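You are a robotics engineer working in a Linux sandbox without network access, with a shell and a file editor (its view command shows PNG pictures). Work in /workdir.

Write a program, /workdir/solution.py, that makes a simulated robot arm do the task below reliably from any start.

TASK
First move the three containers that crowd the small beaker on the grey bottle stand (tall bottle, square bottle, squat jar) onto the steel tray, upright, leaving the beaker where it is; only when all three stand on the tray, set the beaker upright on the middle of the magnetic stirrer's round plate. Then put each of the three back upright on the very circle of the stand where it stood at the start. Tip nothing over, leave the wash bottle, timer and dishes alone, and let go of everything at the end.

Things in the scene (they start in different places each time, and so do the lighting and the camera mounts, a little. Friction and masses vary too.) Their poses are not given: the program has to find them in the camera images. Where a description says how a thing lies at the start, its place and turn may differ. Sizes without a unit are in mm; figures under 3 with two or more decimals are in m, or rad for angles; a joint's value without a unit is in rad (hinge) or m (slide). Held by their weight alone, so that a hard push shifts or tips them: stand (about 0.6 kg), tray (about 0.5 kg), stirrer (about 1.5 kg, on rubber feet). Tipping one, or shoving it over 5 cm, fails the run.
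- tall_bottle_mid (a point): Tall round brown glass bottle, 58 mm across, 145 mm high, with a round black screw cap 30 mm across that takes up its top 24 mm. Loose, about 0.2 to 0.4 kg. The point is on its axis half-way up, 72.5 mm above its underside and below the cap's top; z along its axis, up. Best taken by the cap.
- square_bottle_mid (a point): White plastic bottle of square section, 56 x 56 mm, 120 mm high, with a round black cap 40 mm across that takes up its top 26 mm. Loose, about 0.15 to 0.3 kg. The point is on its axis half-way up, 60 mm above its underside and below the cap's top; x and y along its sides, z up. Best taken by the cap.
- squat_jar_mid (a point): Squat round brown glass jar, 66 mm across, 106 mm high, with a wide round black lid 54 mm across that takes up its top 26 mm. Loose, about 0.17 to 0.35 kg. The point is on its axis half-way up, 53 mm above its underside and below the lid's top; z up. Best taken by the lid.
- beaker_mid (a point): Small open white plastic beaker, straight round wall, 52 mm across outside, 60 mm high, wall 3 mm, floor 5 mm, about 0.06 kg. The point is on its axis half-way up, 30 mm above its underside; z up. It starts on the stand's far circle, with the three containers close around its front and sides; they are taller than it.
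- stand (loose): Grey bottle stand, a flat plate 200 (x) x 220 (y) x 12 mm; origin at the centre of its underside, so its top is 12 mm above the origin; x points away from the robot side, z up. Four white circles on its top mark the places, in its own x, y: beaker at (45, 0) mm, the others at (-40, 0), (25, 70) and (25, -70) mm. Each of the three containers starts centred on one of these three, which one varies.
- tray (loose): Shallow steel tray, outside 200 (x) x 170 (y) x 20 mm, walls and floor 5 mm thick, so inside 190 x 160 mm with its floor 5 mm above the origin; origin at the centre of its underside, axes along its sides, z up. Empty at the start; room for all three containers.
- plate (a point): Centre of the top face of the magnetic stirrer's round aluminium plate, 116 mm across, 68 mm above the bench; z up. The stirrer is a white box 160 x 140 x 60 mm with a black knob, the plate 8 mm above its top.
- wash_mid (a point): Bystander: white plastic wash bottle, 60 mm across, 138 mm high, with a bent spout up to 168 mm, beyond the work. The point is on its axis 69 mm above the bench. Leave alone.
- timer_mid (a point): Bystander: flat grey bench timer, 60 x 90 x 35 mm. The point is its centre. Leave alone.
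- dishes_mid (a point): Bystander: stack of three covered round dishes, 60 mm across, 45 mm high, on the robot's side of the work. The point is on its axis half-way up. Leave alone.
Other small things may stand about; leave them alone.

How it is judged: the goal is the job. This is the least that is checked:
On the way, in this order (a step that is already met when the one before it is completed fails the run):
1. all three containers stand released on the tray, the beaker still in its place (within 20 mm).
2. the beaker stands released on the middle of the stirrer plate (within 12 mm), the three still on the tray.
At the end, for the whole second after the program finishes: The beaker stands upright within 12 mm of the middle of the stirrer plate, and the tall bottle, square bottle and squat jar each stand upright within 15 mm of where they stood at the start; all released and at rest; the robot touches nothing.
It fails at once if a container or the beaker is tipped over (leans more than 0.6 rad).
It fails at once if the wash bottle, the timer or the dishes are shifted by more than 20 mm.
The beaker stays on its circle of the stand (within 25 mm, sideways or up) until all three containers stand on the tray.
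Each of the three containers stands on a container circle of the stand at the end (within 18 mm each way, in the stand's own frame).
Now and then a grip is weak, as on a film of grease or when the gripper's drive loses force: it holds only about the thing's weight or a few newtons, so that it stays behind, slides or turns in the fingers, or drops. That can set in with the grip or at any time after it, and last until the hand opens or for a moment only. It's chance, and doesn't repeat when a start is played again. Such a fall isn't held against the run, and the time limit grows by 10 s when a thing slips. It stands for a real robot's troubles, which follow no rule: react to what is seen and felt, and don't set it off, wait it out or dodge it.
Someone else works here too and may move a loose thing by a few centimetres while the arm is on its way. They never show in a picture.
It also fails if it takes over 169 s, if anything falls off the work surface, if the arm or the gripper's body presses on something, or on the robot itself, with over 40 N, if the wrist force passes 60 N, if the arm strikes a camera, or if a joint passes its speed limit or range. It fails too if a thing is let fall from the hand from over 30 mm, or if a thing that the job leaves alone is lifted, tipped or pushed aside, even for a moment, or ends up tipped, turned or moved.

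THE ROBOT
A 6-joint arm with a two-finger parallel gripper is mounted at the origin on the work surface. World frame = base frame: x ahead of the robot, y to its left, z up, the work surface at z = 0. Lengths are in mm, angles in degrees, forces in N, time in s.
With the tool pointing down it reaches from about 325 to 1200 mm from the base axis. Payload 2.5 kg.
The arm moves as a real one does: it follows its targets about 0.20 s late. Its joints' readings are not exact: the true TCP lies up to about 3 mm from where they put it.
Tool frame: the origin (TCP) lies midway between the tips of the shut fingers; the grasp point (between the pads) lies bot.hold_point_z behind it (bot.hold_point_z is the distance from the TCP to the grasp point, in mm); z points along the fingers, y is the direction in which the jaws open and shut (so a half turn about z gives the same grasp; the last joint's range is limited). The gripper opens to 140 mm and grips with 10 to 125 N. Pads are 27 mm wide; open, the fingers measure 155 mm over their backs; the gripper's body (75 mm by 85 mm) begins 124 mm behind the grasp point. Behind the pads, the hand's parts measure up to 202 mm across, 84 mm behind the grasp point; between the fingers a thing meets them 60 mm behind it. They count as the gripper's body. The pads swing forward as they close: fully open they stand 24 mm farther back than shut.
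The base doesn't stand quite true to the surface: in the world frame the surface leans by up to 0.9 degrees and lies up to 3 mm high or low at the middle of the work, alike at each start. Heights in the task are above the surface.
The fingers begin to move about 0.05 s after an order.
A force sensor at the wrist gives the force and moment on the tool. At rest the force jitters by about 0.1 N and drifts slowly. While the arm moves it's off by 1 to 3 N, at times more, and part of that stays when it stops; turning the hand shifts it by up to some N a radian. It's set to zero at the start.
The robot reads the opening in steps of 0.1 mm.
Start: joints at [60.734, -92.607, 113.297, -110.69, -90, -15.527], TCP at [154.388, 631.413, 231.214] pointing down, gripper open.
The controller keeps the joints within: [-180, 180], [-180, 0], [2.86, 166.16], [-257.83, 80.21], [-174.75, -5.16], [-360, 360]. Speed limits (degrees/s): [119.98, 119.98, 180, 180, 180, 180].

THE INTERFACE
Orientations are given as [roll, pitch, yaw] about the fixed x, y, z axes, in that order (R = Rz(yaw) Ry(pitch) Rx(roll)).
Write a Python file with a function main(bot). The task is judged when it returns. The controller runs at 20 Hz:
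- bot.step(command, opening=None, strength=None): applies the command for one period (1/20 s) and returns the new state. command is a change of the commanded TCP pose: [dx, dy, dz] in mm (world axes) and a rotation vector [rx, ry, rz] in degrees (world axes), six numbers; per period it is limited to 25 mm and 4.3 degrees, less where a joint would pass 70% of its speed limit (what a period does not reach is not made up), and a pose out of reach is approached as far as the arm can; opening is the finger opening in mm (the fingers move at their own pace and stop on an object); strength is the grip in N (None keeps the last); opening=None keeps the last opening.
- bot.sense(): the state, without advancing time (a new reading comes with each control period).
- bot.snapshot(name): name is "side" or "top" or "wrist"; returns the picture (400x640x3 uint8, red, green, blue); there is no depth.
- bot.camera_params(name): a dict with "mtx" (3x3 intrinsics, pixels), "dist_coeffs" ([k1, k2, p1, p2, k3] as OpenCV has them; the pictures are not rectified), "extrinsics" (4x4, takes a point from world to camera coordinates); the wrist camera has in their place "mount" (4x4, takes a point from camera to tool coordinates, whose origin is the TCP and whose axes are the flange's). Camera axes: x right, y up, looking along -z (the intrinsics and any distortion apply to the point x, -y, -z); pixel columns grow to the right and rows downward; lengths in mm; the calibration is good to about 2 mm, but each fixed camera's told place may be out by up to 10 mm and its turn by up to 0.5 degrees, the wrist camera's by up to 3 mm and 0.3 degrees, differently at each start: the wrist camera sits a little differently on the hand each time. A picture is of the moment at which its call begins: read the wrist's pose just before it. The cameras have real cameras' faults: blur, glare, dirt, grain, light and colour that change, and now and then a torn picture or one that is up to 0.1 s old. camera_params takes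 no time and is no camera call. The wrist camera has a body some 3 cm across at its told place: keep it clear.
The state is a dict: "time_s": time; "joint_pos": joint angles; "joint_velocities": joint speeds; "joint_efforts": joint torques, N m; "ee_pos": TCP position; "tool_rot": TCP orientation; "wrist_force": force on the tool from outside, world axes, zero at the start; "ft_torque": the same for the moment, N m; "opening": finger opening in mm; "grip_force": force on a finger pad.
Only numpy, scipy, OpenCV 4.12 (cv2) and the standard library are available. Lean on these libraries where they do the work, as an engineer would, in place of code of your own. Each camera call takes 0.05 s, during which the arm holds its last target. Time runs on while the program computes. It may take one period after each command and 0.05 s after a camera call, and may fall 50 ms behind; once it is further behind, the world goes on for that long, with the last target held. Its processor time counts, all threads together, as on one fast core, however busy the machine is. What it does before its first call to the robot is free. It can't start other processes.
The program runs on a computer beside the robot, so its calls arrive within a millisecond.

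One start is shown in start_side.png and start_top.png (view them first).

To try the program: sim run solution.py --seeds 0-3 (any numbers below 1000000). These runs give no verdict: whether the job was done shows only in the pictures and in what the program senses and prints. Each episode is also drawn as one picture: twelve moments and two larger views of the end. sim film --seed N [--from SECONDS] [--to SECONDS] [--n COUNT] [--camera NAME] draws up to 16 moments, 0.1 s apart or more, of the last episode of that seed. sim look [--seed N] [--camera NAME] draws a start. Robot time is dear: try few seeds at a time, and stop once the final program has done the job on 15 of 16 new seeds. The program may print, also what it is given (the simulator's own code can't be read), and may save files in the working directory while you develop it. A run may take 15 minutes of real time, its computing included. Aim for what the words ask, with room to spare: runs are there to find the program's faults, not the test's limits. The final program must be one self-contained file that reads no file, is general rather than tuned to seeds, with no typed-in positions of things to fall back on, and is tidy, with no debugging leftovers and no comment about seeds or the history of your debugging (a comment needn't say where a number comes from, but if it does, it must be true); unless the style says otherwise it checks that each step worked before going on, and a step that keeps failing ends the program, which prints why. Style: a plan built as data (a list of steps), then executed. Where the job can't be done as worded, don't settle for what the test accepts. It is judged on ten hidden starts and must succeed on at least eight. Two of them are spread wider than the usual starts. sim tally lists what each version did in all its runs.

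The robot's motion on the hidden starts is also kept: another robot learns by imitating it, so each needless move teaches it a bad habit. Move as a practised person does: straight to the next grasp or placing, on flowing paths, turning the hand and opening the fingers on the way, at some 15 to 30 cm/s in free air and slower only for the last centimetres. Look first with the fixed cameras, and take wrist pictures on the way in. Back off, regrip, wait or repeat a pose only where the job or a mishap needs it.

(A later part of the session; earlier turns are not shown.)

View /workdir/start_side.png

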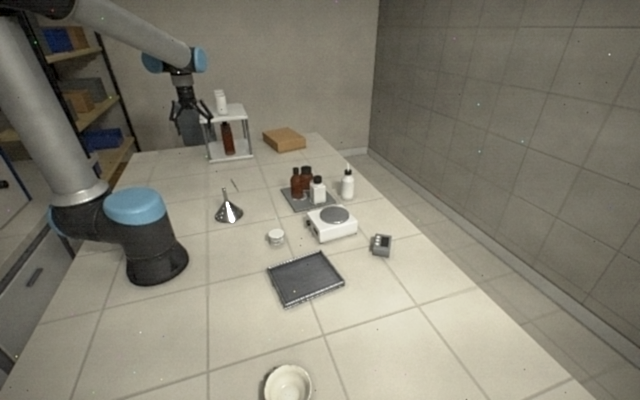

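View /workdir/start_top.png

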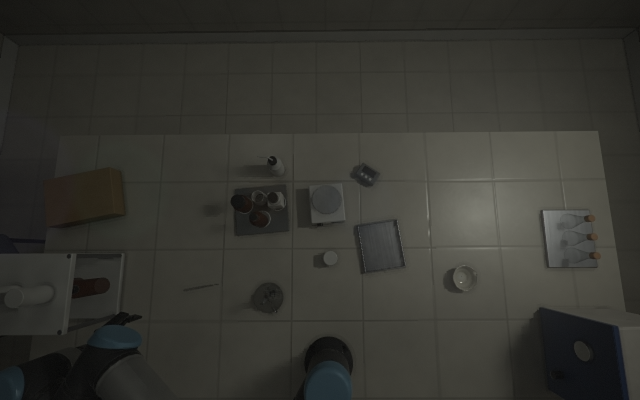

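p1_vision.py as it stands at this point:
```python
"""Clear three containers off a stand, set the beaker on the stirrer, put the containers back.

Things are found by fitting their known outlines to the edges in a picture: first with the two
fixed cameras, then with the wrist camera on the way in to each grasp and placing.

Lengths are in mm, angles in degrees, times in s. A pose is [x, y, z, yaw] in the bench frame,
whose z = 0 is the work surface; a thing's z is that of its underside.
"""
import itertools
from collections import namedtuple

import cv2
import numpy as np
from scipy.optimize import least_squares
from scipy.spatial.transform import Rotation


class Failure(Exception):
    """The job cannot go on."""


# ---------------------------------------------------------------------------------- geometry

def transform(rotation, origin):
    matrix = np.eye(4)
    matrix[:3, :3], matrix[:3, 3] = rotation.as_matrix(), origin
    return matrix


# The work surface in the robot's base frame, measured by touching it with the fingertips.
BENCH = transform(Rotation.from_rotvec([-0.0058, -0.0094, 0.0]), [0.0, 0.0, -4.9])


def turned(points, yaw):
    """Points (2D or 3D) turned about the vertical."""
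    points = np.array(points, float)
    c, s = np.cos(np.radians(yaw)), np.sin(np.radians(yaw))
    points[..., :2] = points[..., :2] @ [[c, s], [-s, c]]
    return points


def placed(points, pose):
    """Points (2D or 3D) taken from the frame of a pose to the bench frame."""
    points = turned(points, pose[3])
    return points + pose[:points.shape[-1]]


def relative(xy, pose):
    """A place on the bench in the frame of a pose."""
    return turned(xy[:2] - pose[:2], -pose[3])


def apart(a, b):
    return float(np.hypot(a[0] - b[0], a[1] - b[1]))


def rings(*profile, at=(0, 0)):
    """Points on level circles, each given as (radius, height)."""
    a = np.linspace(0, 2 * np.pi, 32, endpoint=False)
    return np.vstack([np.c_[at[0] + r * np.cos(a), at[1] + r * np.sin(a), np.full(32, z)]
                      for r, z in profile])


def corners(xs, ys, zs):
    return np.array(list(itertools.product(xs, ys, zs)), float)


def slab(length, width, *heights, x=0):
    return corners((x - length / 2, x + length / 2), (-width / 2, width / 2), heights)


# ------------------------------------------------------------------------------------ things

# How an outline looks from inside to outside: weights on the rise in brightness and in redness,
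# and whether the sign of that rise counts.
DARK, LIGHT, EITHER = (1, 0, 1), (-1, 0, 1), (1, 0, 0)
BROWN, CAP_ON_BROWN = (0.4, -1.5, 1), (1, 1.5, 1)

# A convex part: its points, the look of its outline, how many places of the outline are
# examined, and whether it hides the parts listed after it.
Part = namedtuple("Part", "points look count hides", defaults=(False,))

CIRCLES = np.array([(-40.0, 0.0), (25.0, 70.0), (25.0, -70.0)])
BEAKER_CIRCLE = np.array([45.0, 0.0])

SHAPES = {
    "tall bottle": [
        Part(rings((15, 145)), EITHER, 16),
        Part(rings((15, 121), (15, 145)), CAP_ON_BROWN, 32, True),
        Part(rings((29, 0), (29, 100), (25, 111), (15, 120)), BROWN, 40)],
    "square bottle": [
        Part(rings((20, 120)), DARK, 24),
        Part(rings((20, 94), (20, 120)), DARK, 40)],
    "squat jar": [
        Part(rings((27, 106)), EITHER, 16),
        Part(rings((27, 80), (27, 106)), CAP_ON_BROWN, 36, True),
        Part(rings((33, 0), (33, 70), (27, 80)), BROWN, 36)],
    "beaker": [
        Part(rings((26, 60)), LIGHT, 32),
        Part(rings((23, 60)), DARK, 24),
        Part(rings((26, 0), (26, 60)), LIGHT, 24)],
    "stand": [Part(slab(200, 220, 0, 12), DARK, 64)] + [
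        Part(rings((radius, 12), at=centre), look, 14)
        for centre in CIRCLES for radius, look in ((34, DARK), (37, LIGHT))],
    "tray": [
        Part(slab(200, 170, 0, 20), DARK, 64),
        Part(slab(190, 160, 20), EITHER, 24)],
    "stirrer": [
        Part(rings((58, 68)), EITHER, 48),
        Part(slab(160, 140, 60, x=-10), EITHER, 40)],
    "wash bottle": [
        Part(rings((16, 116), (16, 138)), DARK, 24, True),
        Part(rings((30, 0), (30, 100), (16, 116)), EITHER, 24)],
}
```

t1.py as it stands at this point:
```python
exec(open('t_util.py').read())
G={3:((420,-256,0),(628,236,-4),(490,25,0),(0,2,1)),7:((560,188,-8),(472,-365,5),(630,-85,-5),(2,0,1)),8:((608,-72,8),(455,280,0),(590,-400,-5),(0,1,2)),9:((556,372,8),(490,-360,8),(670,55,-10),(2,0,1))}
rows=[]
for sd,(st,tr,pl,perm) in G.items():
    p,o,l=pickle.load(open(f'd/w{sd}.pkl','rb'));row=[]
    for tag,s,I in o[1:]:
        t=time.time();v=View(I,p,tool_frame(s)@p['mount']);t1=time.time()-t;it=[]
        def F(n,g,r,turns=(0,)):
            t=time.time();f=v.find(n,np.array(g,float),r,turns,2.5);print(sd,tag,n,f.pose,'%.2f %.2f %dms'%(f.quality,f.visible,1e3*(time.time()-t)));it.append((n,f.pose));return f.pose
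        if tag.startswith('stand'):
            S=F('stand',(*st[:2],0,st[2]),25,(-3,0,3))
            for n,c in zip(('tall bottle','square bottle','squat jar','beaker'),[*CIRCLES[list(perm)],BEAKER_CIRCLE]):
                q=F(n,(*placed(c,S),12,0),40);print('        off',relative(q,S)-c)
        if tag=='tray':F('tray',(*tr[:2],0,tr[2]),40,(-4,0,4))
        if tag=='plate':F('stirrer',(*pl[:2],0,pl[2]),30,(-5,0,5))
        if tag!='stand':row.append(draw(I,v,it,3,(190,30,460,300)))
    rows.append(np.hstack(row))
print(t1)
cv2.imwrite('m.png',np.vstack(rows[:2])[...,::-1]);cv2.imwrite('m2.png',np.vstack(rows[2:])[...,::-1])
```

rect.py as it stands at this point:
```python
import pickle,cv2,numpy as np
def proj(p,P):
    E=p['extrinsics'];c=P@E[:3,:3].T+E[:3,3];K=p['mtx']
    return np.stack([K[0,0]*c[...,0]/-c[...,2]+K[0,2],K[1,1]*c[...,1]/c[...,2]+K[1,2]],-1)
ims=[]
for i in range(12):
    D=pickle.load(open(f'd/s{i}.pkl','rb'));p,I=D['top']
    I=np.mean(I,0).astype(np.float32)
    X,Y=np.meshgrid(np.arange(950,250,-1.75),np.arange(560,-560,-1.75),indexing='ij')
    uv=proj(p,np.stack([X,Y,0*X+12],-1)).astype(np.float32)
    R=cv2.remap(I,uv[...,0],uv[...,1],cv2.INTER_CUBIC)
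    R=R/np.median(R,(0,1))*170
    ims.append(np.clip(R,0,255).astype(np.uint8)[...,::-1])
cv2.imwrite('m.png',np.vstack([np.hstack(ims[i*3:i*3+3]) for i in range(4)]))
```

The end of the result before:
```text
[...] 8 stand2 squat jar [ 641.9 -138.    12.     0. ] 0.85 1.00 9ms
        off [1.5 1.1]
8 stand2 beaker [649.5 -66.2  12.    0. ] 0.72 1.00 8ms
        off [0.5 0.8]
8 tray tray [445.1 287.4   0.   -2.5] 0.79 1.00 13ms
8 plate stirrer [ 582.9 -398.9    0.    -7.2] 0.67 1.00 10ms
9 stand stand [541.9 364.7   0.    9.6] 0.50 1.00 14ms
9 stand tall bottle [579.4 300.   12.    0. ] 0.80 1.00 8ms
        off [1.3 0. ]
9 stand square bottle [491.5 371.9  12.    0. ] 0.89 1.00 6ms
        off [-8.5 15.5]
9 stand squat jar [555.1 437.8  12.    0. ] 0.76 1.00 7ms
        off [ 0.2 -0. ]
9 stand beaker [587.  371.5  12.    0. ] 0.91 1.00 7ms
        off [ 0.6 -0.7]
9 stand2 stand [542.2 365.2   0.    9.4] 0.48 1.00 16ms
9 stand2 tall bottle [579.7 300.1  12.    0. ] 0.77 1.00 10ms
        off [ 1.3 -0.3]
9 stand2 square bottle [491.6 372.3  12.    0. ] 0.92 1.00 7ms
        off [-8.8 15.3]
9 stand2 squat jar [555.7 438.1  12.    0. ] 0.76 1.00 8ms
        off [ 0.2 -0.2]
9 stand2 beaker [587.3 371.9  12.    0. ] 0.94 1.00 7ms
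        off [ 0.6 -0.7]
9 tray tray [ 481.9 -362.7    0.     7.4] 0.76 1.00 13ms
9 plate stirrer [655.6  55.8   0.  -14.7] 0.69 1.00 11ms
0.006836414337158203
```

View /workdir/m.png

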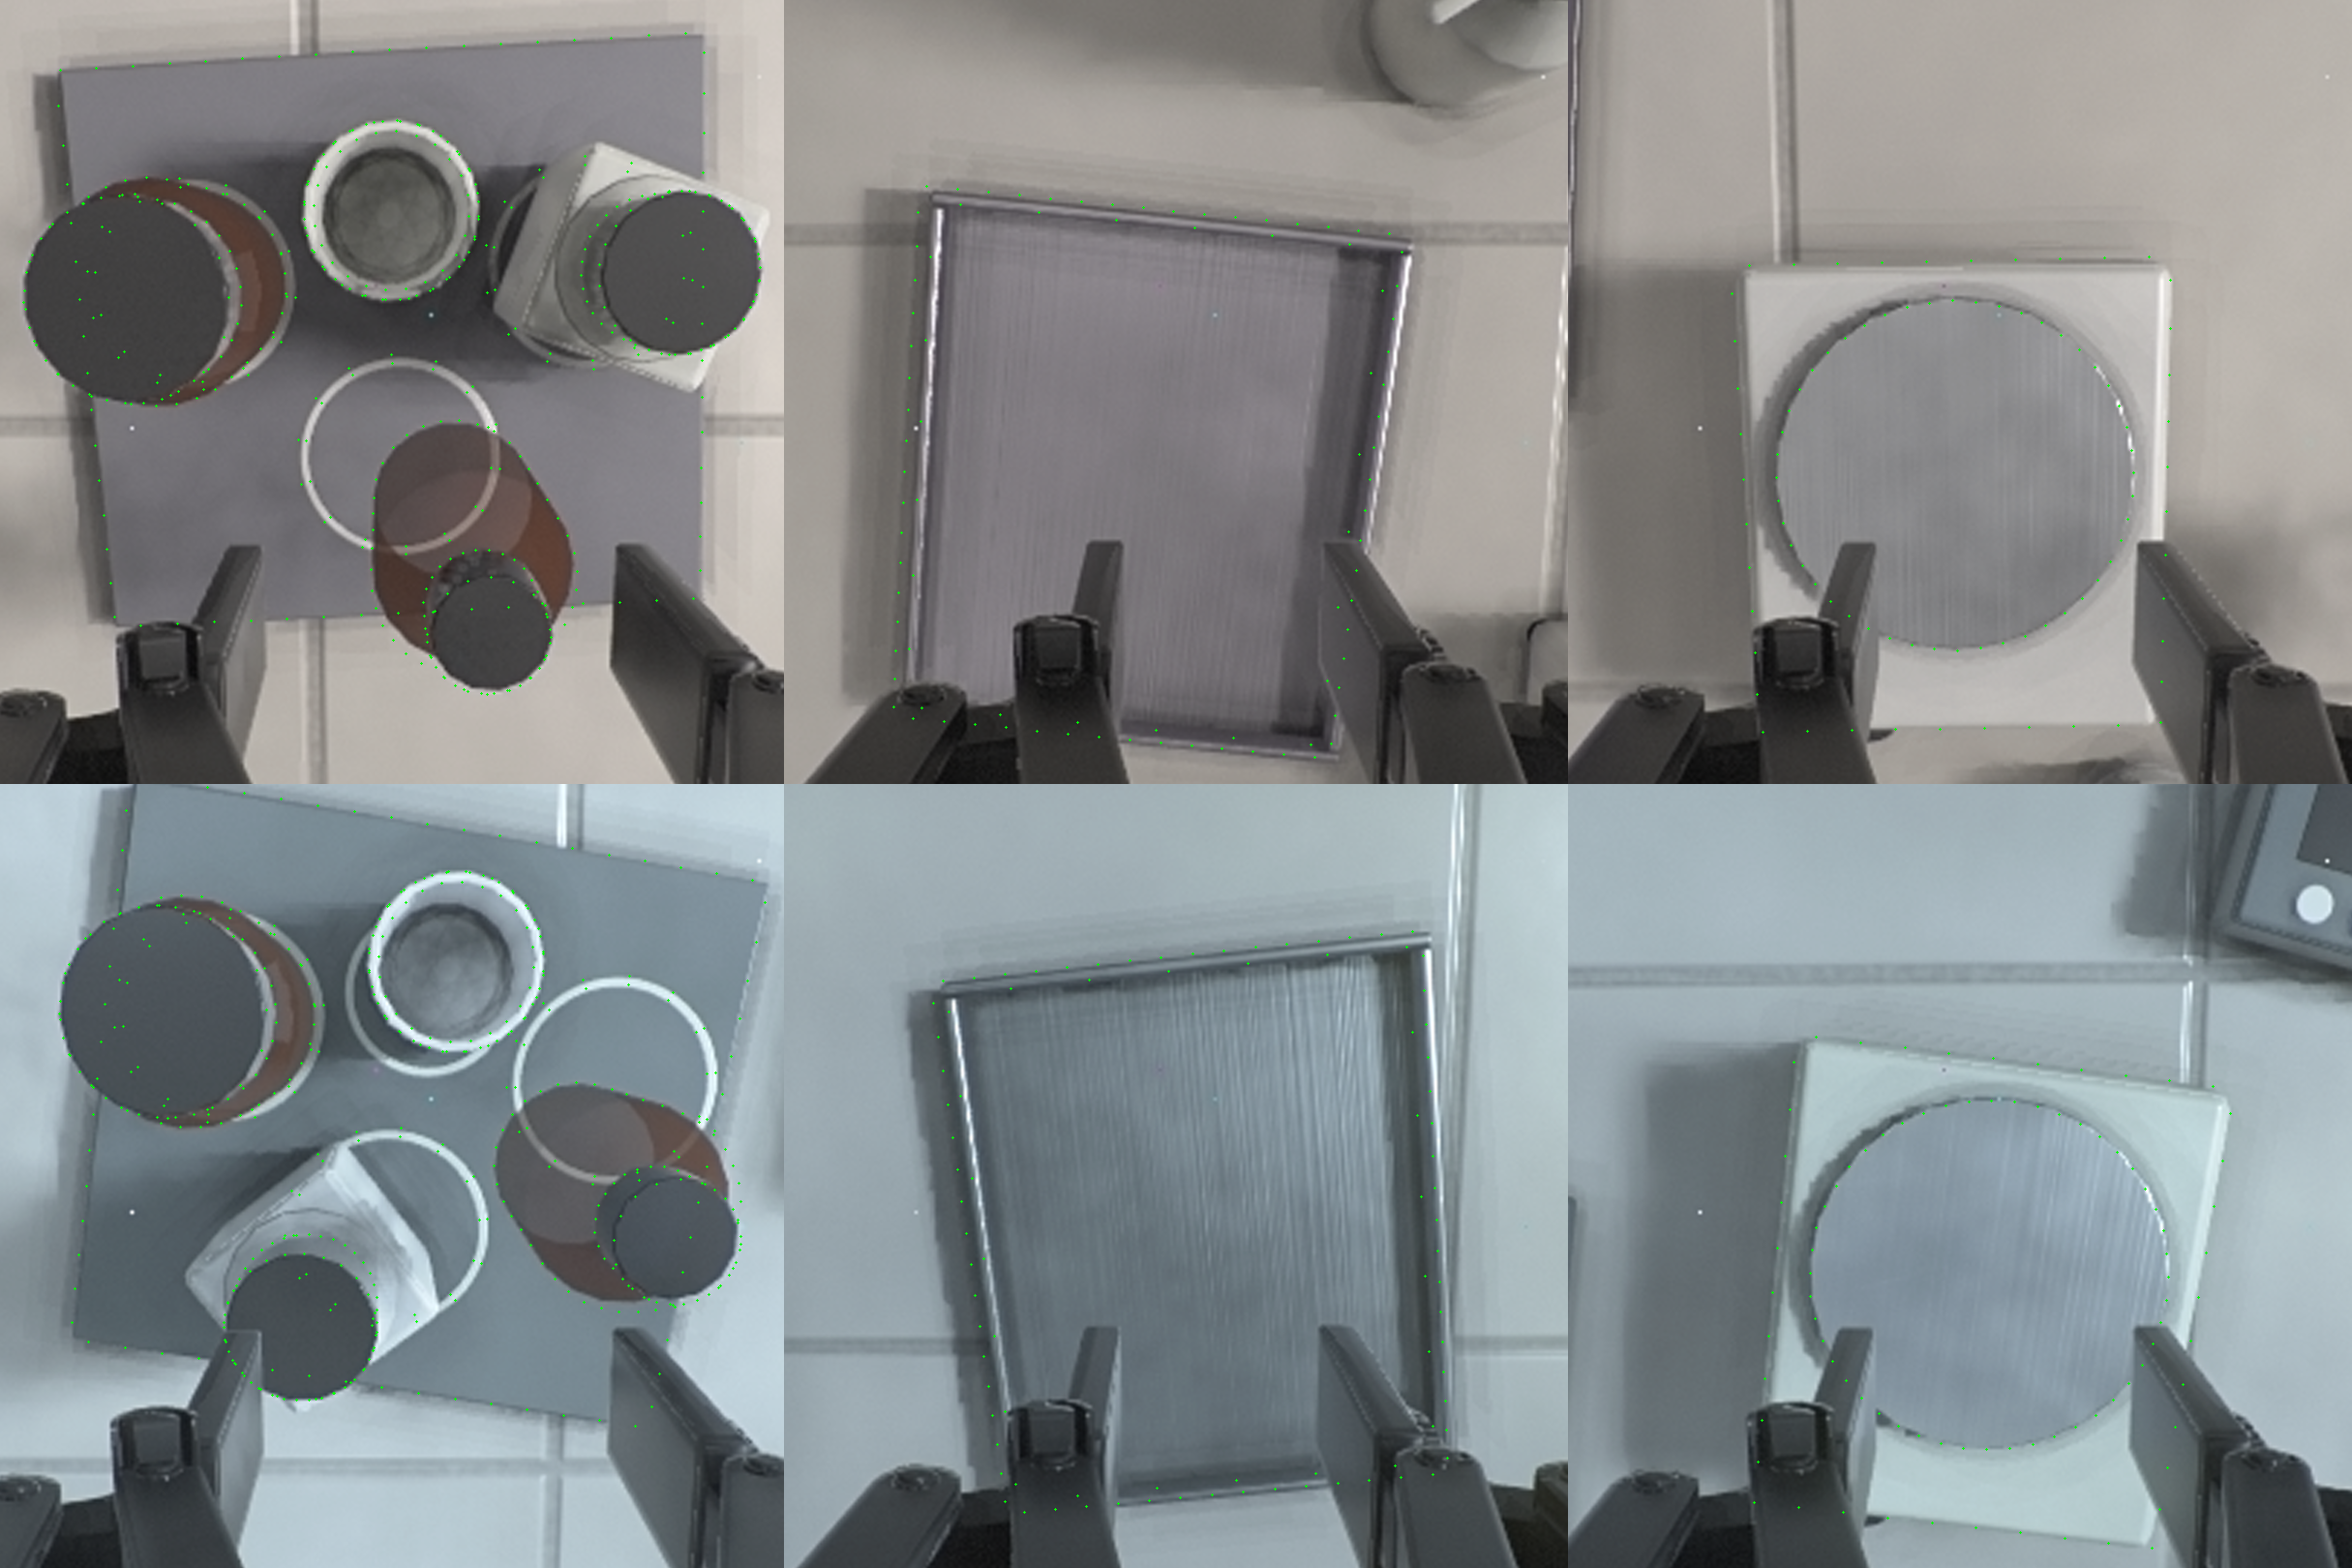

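```bash
cd /workdir; sed -i 's/\[-0.0058, -0.0094, 0.0\]), \[0.0, 0.0, -4.9\]/[-0.00588, -0.00805, 0.0]), [0.0, 0.0, -4.13]/' p1_vision.py
cat > t2.py <<'E'
exec(open('t_util.py').read())
# rectify wrist pictures at given heights around fitted poses
p,o,l=pickle.load(open('d/w7.pkl','rb'))
def rectify(I,v,pose,z,h=120,s=4):
    a=np.arange(h,-h,-1/s);X,Y=np.meshgrid(a,a,indexing='ij');uv=v.project(placed(np.dstack([X,Y,0*X+z]),pose)).astype('f4')
    R=cv2.remap(I,uv,None,cv2.INTER_CUBIC)
    for k in range(-h,h,10):
        q=int((h-k)*s);cv2.line(R,(q,h*s-6),(q,h*s+6),(255,0,0));cv2.line(R,(h*s-6,q),(h*s+6,q),(255,0,0))
    return R
V=lambda k:View(o[k][2],p,tool_frame(o[k][1])@p['mount'])
v=V(2);S=v.find('stand',np.array([560,190,0,-9.]),5).pose
a=rectify(o[2][2],v,S,12)
for c in [*CIRCLES,BEAKER_CIRCLE]:
    rr=np.arange(26,42,.5);an=np.linspace(0,6.28,90)
    P=np.dstack([c[0]+rr[:,None]*np.cos(an),c[1]+rr[:,None]*np.sin(an),np.full((len(rr),90),12)])
    pr=np.percentile(cv2.remap(o[2][2][...,1],v.project(placed(P,S)).astype('f4'),None,1),80,axis=1);print(c,dict(zip(rr.tolist(),pr.astype(int).tolist())))
v=V(3);T=v.find('tray',np.array([470,-367,0,6.]),5).pose
b=rectify(o[3][2],v,T,20)
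v=V(4);it=[(n,v.find(n,np.array([*g,12,0.]),5).pose) for n,g in (('tall bottle',(545,130)),('beaker',(612,177)))];print(it)
c=draw(o[4][2],v,it,4,(0,150,240,390))
p,o,l=pickle.load(open('d/w9.pkl','rb'));v=V(4)
it=[(n,v.find(n,np.array(g,float),r).pose) for n,g,r in (('tall bottle',(579,300,12,0),5),('wash bottle',(750,190,0,0),30))];print(it)
d=draw(o[4][2],v,it,3,(0,60,320,380))
cv2.imwrite('m.png',np.vstack([np.hstack([a,b]),np.hstack([c,d])])[...,::-1])
E
python3 t2.py
```

View /workdir/m.png

```text
[-40.   0.] {26.0: 195, 26.5: 195, 27.0: 196, 27.5: 196, 28.0: 196, 28.5: 196, 29.0: 195, 29.5: 194, 30.0: 191, 30.5: 186, 31.0: 183, 31.5: 179, 32.0: 173, 32.5: 171, 33.0: 184, 33.5: 205, 34.0: 216, 34.5: 224, 35.0: 226, 35.5: 225, 36.0: 222, 36.5: 210, 37.0: 180, 37.5: 155, 38.0: 137, 38.5: 133, 39.0: 133, 39.5: 134, 40.0: 134, 40.5: 134, 41.0: 134, 41.5: 134}
[25. 70.] {26.0: 88, 26.5: 88, 27.0: 87, 27.5: 88, 28.0: 87, 28.5: 87, 29.0: 87, 29.5: 88, 30.0: 87, 30.5: 87, 31.0: 87, 31.5: 87, 32.0: 87, 32.5: 89, 33.0: 95, 33.5: 113, 34.0: 132, 34.5: 141, 35.0: 145, 35.5: 144, 36.0: 148, 36.5: 135, 37.0: 121, 37.5: 117, 38.0: 113, 38.5: 116, 39.0: 117, 39.5: 117, 40.0: 118, 40.5: 118, 41.0: 119, 41.5: 121}
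[ 25. -70.] {26.0: 142, 26.5: 142, 27.0: 142, 27.5: 142, 28.0: 142, 28.5: 142, 29.0: 142, 29.5: 142, 30.0: 142, 30.5: 141, 31.0: 141, 31.5: 142, 32.0: 152, 32.5: 182, 33.0: 211, 33.5: 222, 34.0: 224, 34.5: 228, 35.0: 233, 35.5: 236, 36.0: 232, 36.5: 218, 37.0: 180, 37.5: 151, 38.0: 141, 38.5: 141, 39.0: 141, 39.5: 142, 40.0: 142, 40.5: 142, 41.0: 145, 41.5: 145}
[45.  0.] {26.0: 168, 26.5: 197, 27.0: 207, 27.5: 213, 28.0: 213, 28.5: 200, 29.0: 180, 29.5: 167, 30.0: 148, 30.5: 141, 31.0: 144, 31.5: 144, 32.0: 147, 32.5: 149, 33.0: 152, 33.5: 152, 34.0: 155, 34.5: 157, 35.0: 159, 35.5: 160, 36.0: 160, 36.5: 162, 37.0: 164, 37.5: 163, 38.0: 166, 38.5: 167, 39.0: 170, 39.5: 172, 40.0: 176, 40.5: 178, 41.0: 183, 41.5: 188}
[('tall bottle', array([543.5, 131.8,  12. ,   0. ])), ('beaker', array([610.2, 178.9,  12. ,   0. ]))]
[('tall bottle', array([576.9, 302.9,  12. ,   0. ])), ('wash bottle', array([735.7, 195.6,   0. ,   0. ]))]
```

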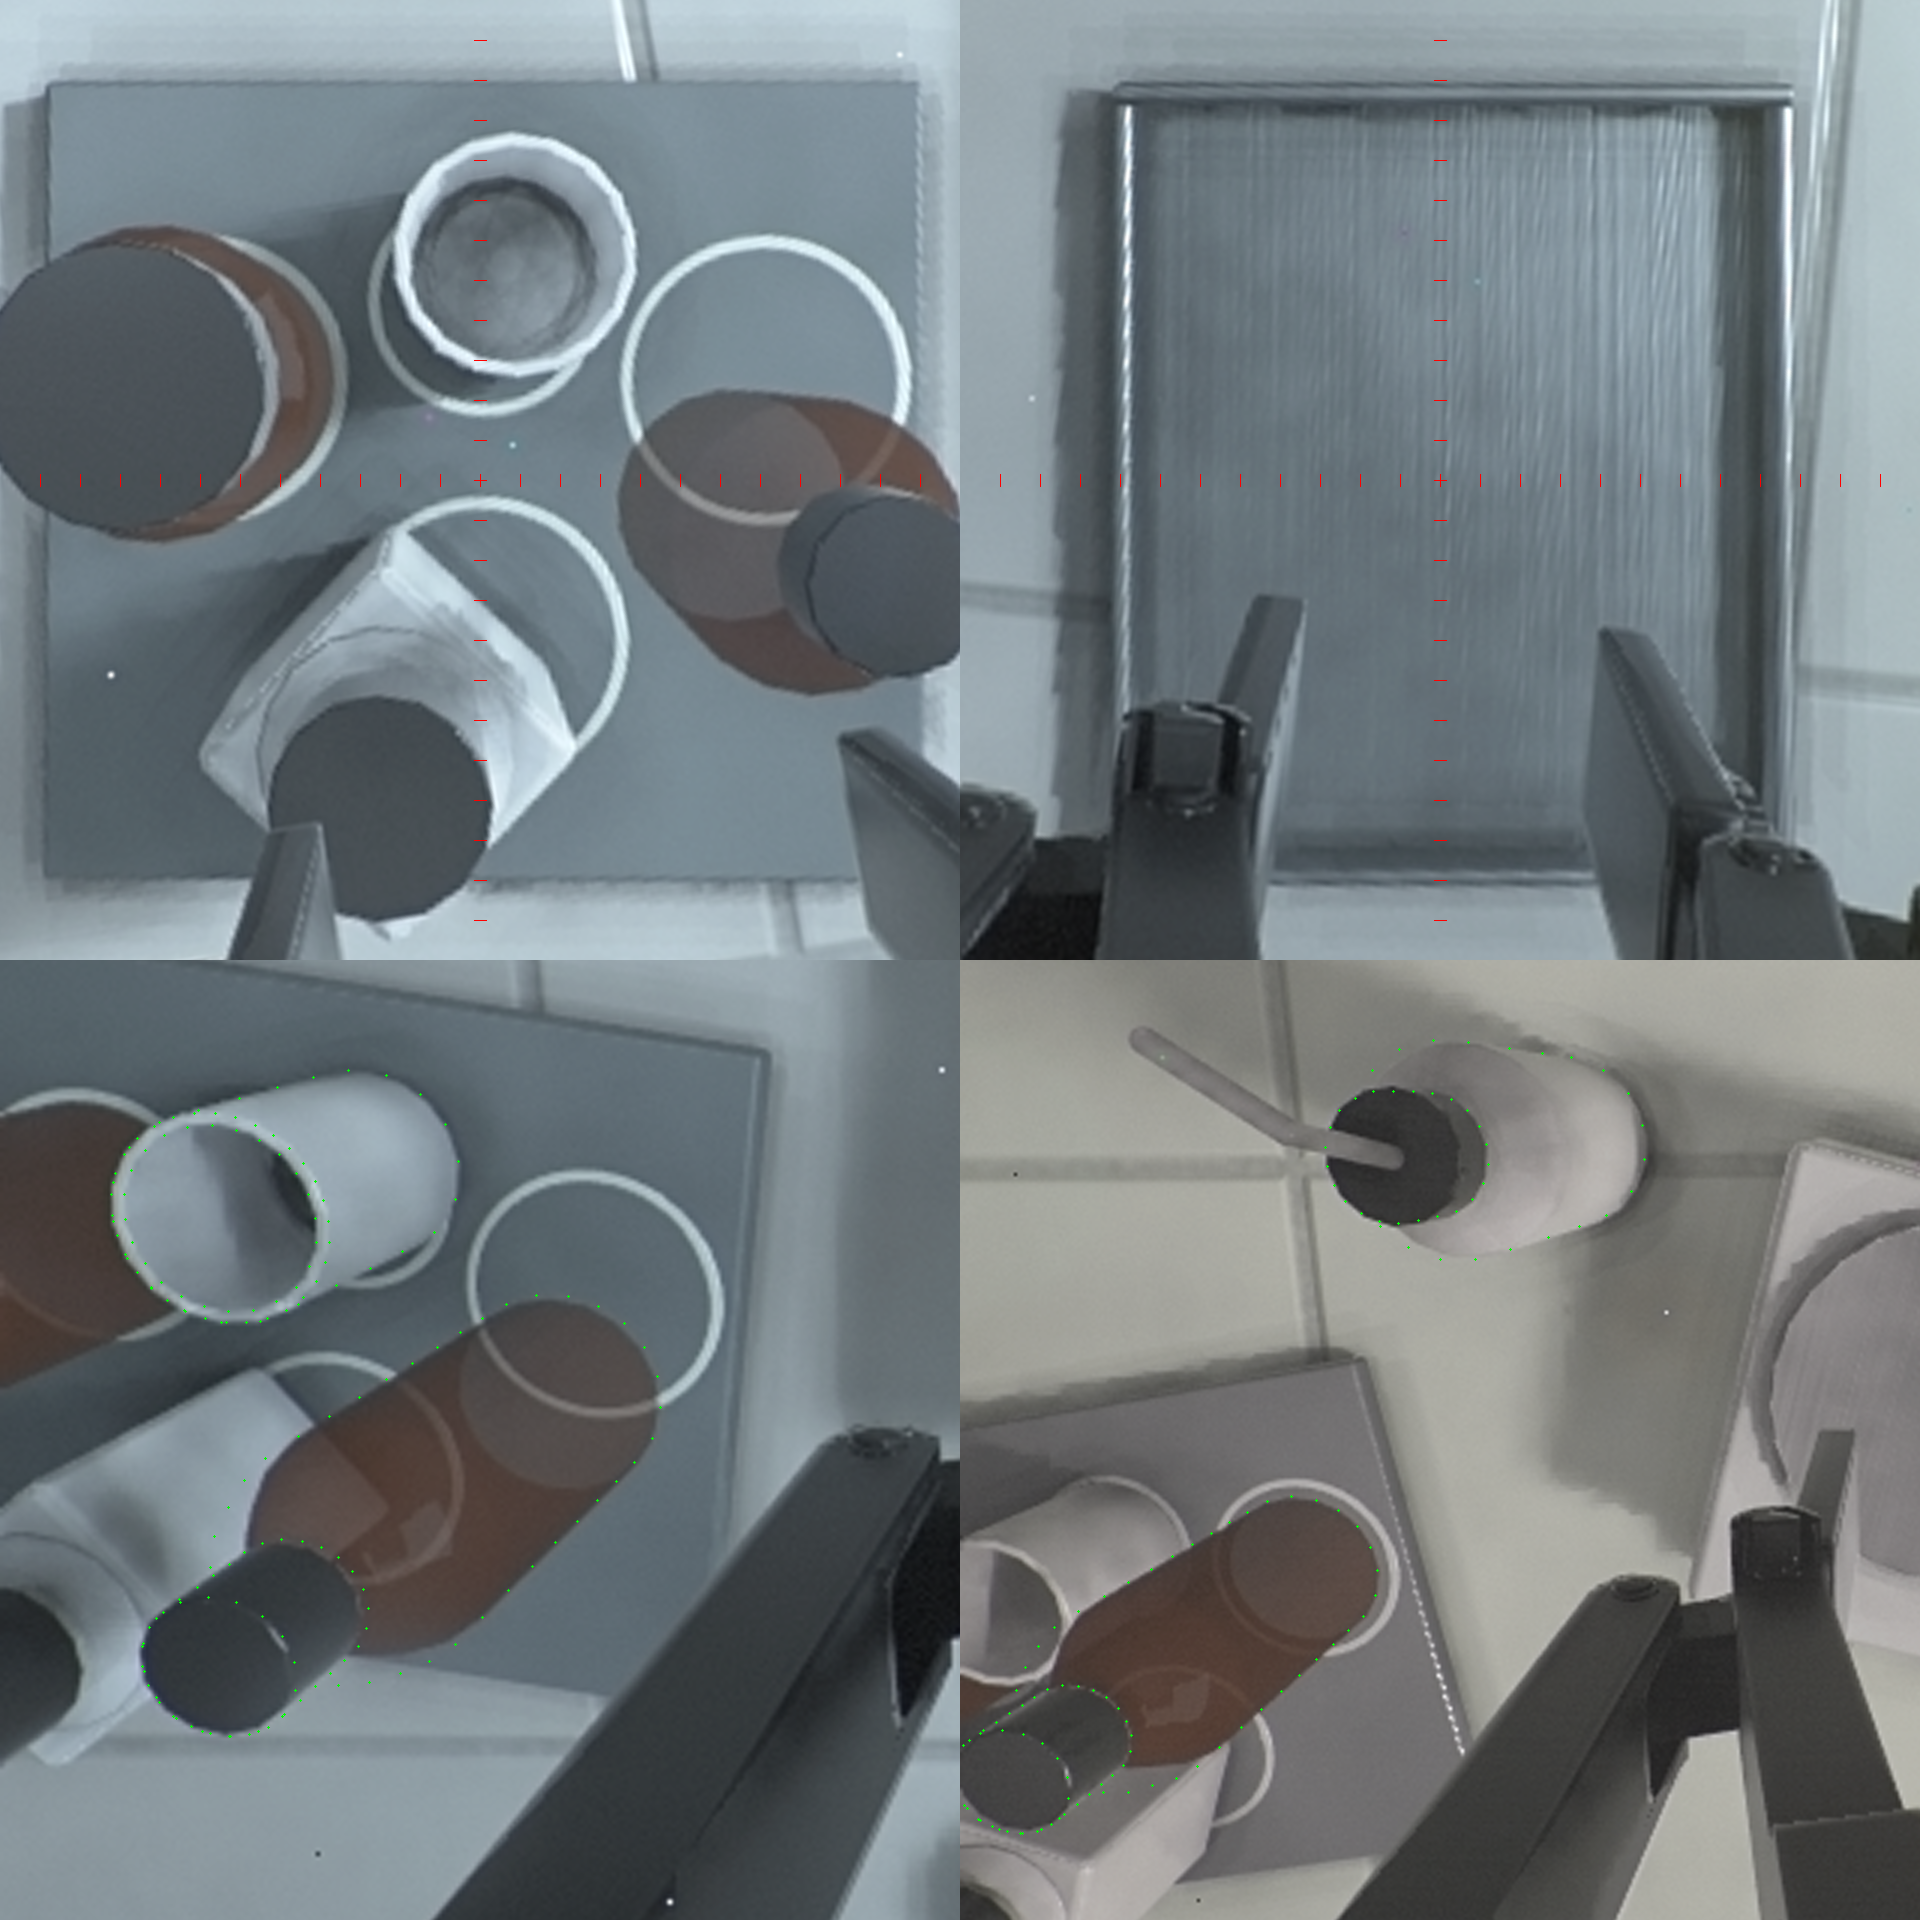

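```bash
cd /workdir; python3 - <<'E'
s=open('p1_vision.py').read()
s=s.replace('''    "stand": [Part(slab(200, 220, 0, 12), DARK, 64)] + [
        Part(rings((radius, 12), at=centre), look, 14)
        for centre in CIRCLES for radius, look in ((34, DARK), (37, LIGHT))],''','''    "stand": [Part(slab(199, 219, 0, 11), DARK, 56)] + [
        Part(rings((radius + side, 12), at=centre), look, 14)
        for centre, radius in [(BEAKER_CIRCLE, 28)] + [(circle, 35) for circle in CIRCLES]
        for side, look in ((-1.7, DARK), (1.7, LIGHT))],''')
open('p1_vision.py','w').write(s)
E
cat > t3.py <<'E'
exec(open('t_util.py').read())
W={sd:pickle.load(open(f'd/w{sd}.pkl','rb')) for sd in (3,7,8,9)}
V=lambda sd,k:View(W[sd][1][k][2],W[sd][0],tool_frame(W[sd][1][k][1])@W[sd][0]['mount'])
# pads
PADS=[Part(corners((-13.5,13.5),(s*70,s*77.5),(-24,-80)),DARK,90) for s in (-1,1)]
ims=[]
for i in range(12):
    D=pickle.load(open(f'd/s{i}.pkl','rb'));p,I=D['wrist'];v=View(I[0],p,p['mount'])
    v.hide([corners((-30,30),(s*60,s*120),(-70,-150)) for s in (-1,1)])
    q=v.search(PADS,np.zeros(4),4,stride=1)[1];f=v.refine(PADS,q,(0,1,2));print(i,f)
    if i<2:ims.append(draw(I[0],v,[(PADS,f.pose)],3,(100,210,600,350)))
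cv2.imwrite('m.png',np.vstack(ims)[...,::-1])
for sd,g in ((3,(417,-249,0,3)),(7,(560,190,0,-9)),(8,(604,-74,0,9)),(9,(542,365,0,9))):
    for k in (1,2):
        v=V(sd,k);f=v.find('stand',np.array(g,float),5);print(sd,k,f.pose,v.refine(SHAPES['stand'],f.pose,(0,1,2,3)).pose,v.refine(SHAPES['stand'][1:],f.pose,(0,1,2,3)).pose)
TV=[(V(7,4),(545,130)),(V(9,4),(579,300)),(V(3,2),(362,-271)),(V(7,2),(545,130)),(V(9,2),(579,300)),(V(8,2),(566,-80)),(V(3,4),(362,-271))]
R=[]
for h1 in (84,88,92,96):
  for h2 in (100,104,108,112):
    SHAPES['tall bottle'][2]=Part(rings((28.7,0),(28.7,h1),(24,h2),(15,h2+10)),BROWN,40)
    R.append((np.mean([v.find('tall bottle',np.array([*g,12,0.]),5).quality for v,g in TV[:6]]),h1,h2))
print(sorted(R)[-4:])
TV=[(V(3,2),(440,-178)),(V(7,2),(597,255)),(V(9,2),(555,438)),(V(8,2),(641,-138)),(V(3,4),(440,-178)),(V(8,4),(641,-138))]
R=[]
for h1 in (58,62,66,70,74):
  for r2 in (27,29,31):
    SHAPES['squat jar'][2]=Part(rings((32.7,0),(32.7,h1),(r2,77)),BROWN,40)
    R.append((np.mean([v.find('squat jar',np.array([*g,12,0.]),5).quality for v,g in TV]),h1,r2))
print(sorted(R)[-4:])
for name,sh in dict(a=SHAPES['tray'],b=[Part(slab(200,170,0,18),DARK,64)],c=[Part(slab(200,170,0,18),DARK,48),Part(slab(190,160,18),EITHER,48)],d=[Part(slab(200,170,0,18),DARK,40),Part(slab(200,170,0,18),EITHER,40),Part(slab(190,160,18),EITHER,40)]).items():
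  SHAPES['tray']=sh
  for faint in (.02,.05,.1):
    o=[]
    for sd,g in ((3,(613,258,0,-6)),(7,(470,-367,0,6)),(8,(445,287,0,-2)),(9,(482,-363,0,7))):
        v=V(sd,3);v.faint=faint;f=v.find('tray',np.array(g,float),20);o+=[*(f.pose-g)[:2],f.quality*10]
    print(name,faint,np.array(o))
E
python3 t3.py
```

View /workdir/m.png

```text
0 Fit(pose=array([-0.4,  0.1, -4. ,  0. ]), quality=0.9416720867156982, visible=0.26666666666666666)
1 Fit(pose=array([-0.2, -1.9, -2.8,  0. ]), quality=0.9049544930458069, visible=0.2722222222222222)
2 Fit(pose=array([-0.7,  0.1, -2.6,  0. ]), quality=0.9351488947868347, visible=0.2722222222222222)
3 Fit(pose=array([ 1.5, -0.5, -4.5,  0. ]), quality=0.9390050768852234, visible=0.26666666666666666)
4 Fit(pose=array([ 2. , -0.5, -1. ,  0. ]), quality=0.9413655996322632, visible=0.29444444444444445)
5 Fit(pose=array([ 3.9,  0.2, -2.1,  0. ]), quality=0.9248207807540894, visible=0.2833333333333333)
6 Fit(pose=array([ 1. ,  0.3, -5.3,  0. ]), quality=0.9278490543365479, visible=0.2611111111111111)
7 Fit(pose=array([ 1.2, -1.1, -4. ,  0. ]), quality=0.9225813150405884, visible=0.2611111111111111)
8 Fit(pose=array([ 0. , -1.3, -3.7,  0. ]), quality=0.8639488220214844, visible=0.26666666666666666)
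9 Fit(pose=array([ 1.3,  0.9, -3.8,  0. ]), quality=0.945203423500061, visible=0.2722222222222222)
10 Fit(pose=array([ 0.1, -2.3, -1.1,  0. ]), quality=0.9343528151512146, visible=0.2833333333333333)
11 Fit(pose=array([-1.4,  0.8, -2.3,  0. ]), quality=0.9497008919715881, visible=0.2833333333333333)
3 1 [ 416.2 -249.4    0.     3. ] [ 417.  -249.1    4.3    2.9] [ 416.2 -249.4    0.9    3. ]
3 2 [ 418.  -249.5    0.     3. ] [ 417.9 -249.3    3.3    2.9] [ 418.4 -249.7    5.     2.8]
7 1 [560.1 189.6   0.   -9.3] [560.8 190.2   5.6  -9.3] [559.9 189.6   0.3  -9.2]
7 2 [561.1 190.3   0.   -9.4] [561.  190.8   3.7  -9.3] [560.9 190.3   1.3  -9.4]
8 1 [603.1 -74.2   0.    9.6] [603.6 -73.8   4.6   9.8] [603.1 -74.4  -0.2   9.6]
8 2 [605.  -74.1   0.    9.3] [604.9 -73.9   6.2   9.6] [605.  -74.2   3.9   9.5]
9 1 [541.9 364.    0.    9.5] [542.3 364.4   3.    9.5] [542.1 364.1   2.1   9.4]
9 2 [542.  364.2   0.    9.5] [542.4 364.7   2.7   9.4] [542.2 364.2   1.5   9.5]
[(np.float64(0.8532632092634836), 92, 100), (np.float64(0.8542947570482889), 88, 104), (np.float64(0.8565227389335632), 88, 100), (np.float64(0.8572084705034891), 84, 100)]
[(np.float64(0.8141396741072336), 66, 29), (np.float64(0.8151136537392935), 70, 29), (np.float64(0.8156033058961233), 66, 27), (np.float64(0.8159266908963522), 70, 27)]
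a 0.02 [-0.2 -0.1  7.4 -0.2 -0.   8.1  0.1  0.4  7.9 -0.1  0.4  7.6]
a 0.05 [-0.2 -0.5  5.5 -0.2 -0.1  6.5  0.   0.2  6.4 -0.1  0.2  6. ]
a 0.1 [-5.8 -8.1  3.5 -0.2 -0.1  4.4  0.   0.1  4.4 -0.1  0.1  4.1]
b 0.02 [ 0.1  0.4  7.2 -4.5 -0.9  7.9 -0.2 -8.1  7.5  4.6  0.3  7.4]
b 0.05 [-5.8 -7.8  5.6 -4.5 -1.   6.5 -0.2 -8.1  5.7 -8.1 -1.3  5.8]
b 0.1 [-5.8 -7.7  4.1 -3.8 -8.2  4.7 -0.1 -8.1  4.  -8.1 -1.5  4.1]
c 0.02 [ 0.   0.6  7.8 -4.4  0.5  8.  -0.   0.6  7.8  0.   1.   7.5]
c 0.05 [-0.   0.1  6.1 -4.3 -0.4  6.6  0.   0.3  6.5  0.1  0.7  5.9]
c 0.1 [-0.  -0.3  4.  -4.3 -0.9  4.7  0.1  0.   4.6  0.2 -0.5  4. ]
d 0.02 [-0.9 -8.4  7.5 -4.3  0.6  8.1  0.   0.7  7.8  5.4 -7.1  7.6]
d 0.05 [-0.9 -8.4  5.9 -4.3 -1.2  6.6  0.1  0.1  6.3  5.   0.2  5.8]
d 0.1 [-5.8 -7.9  3.9 -4.3 -1.1  4.8  0.1 -0.2  4.4  0.5 -2.6  4.2]
```

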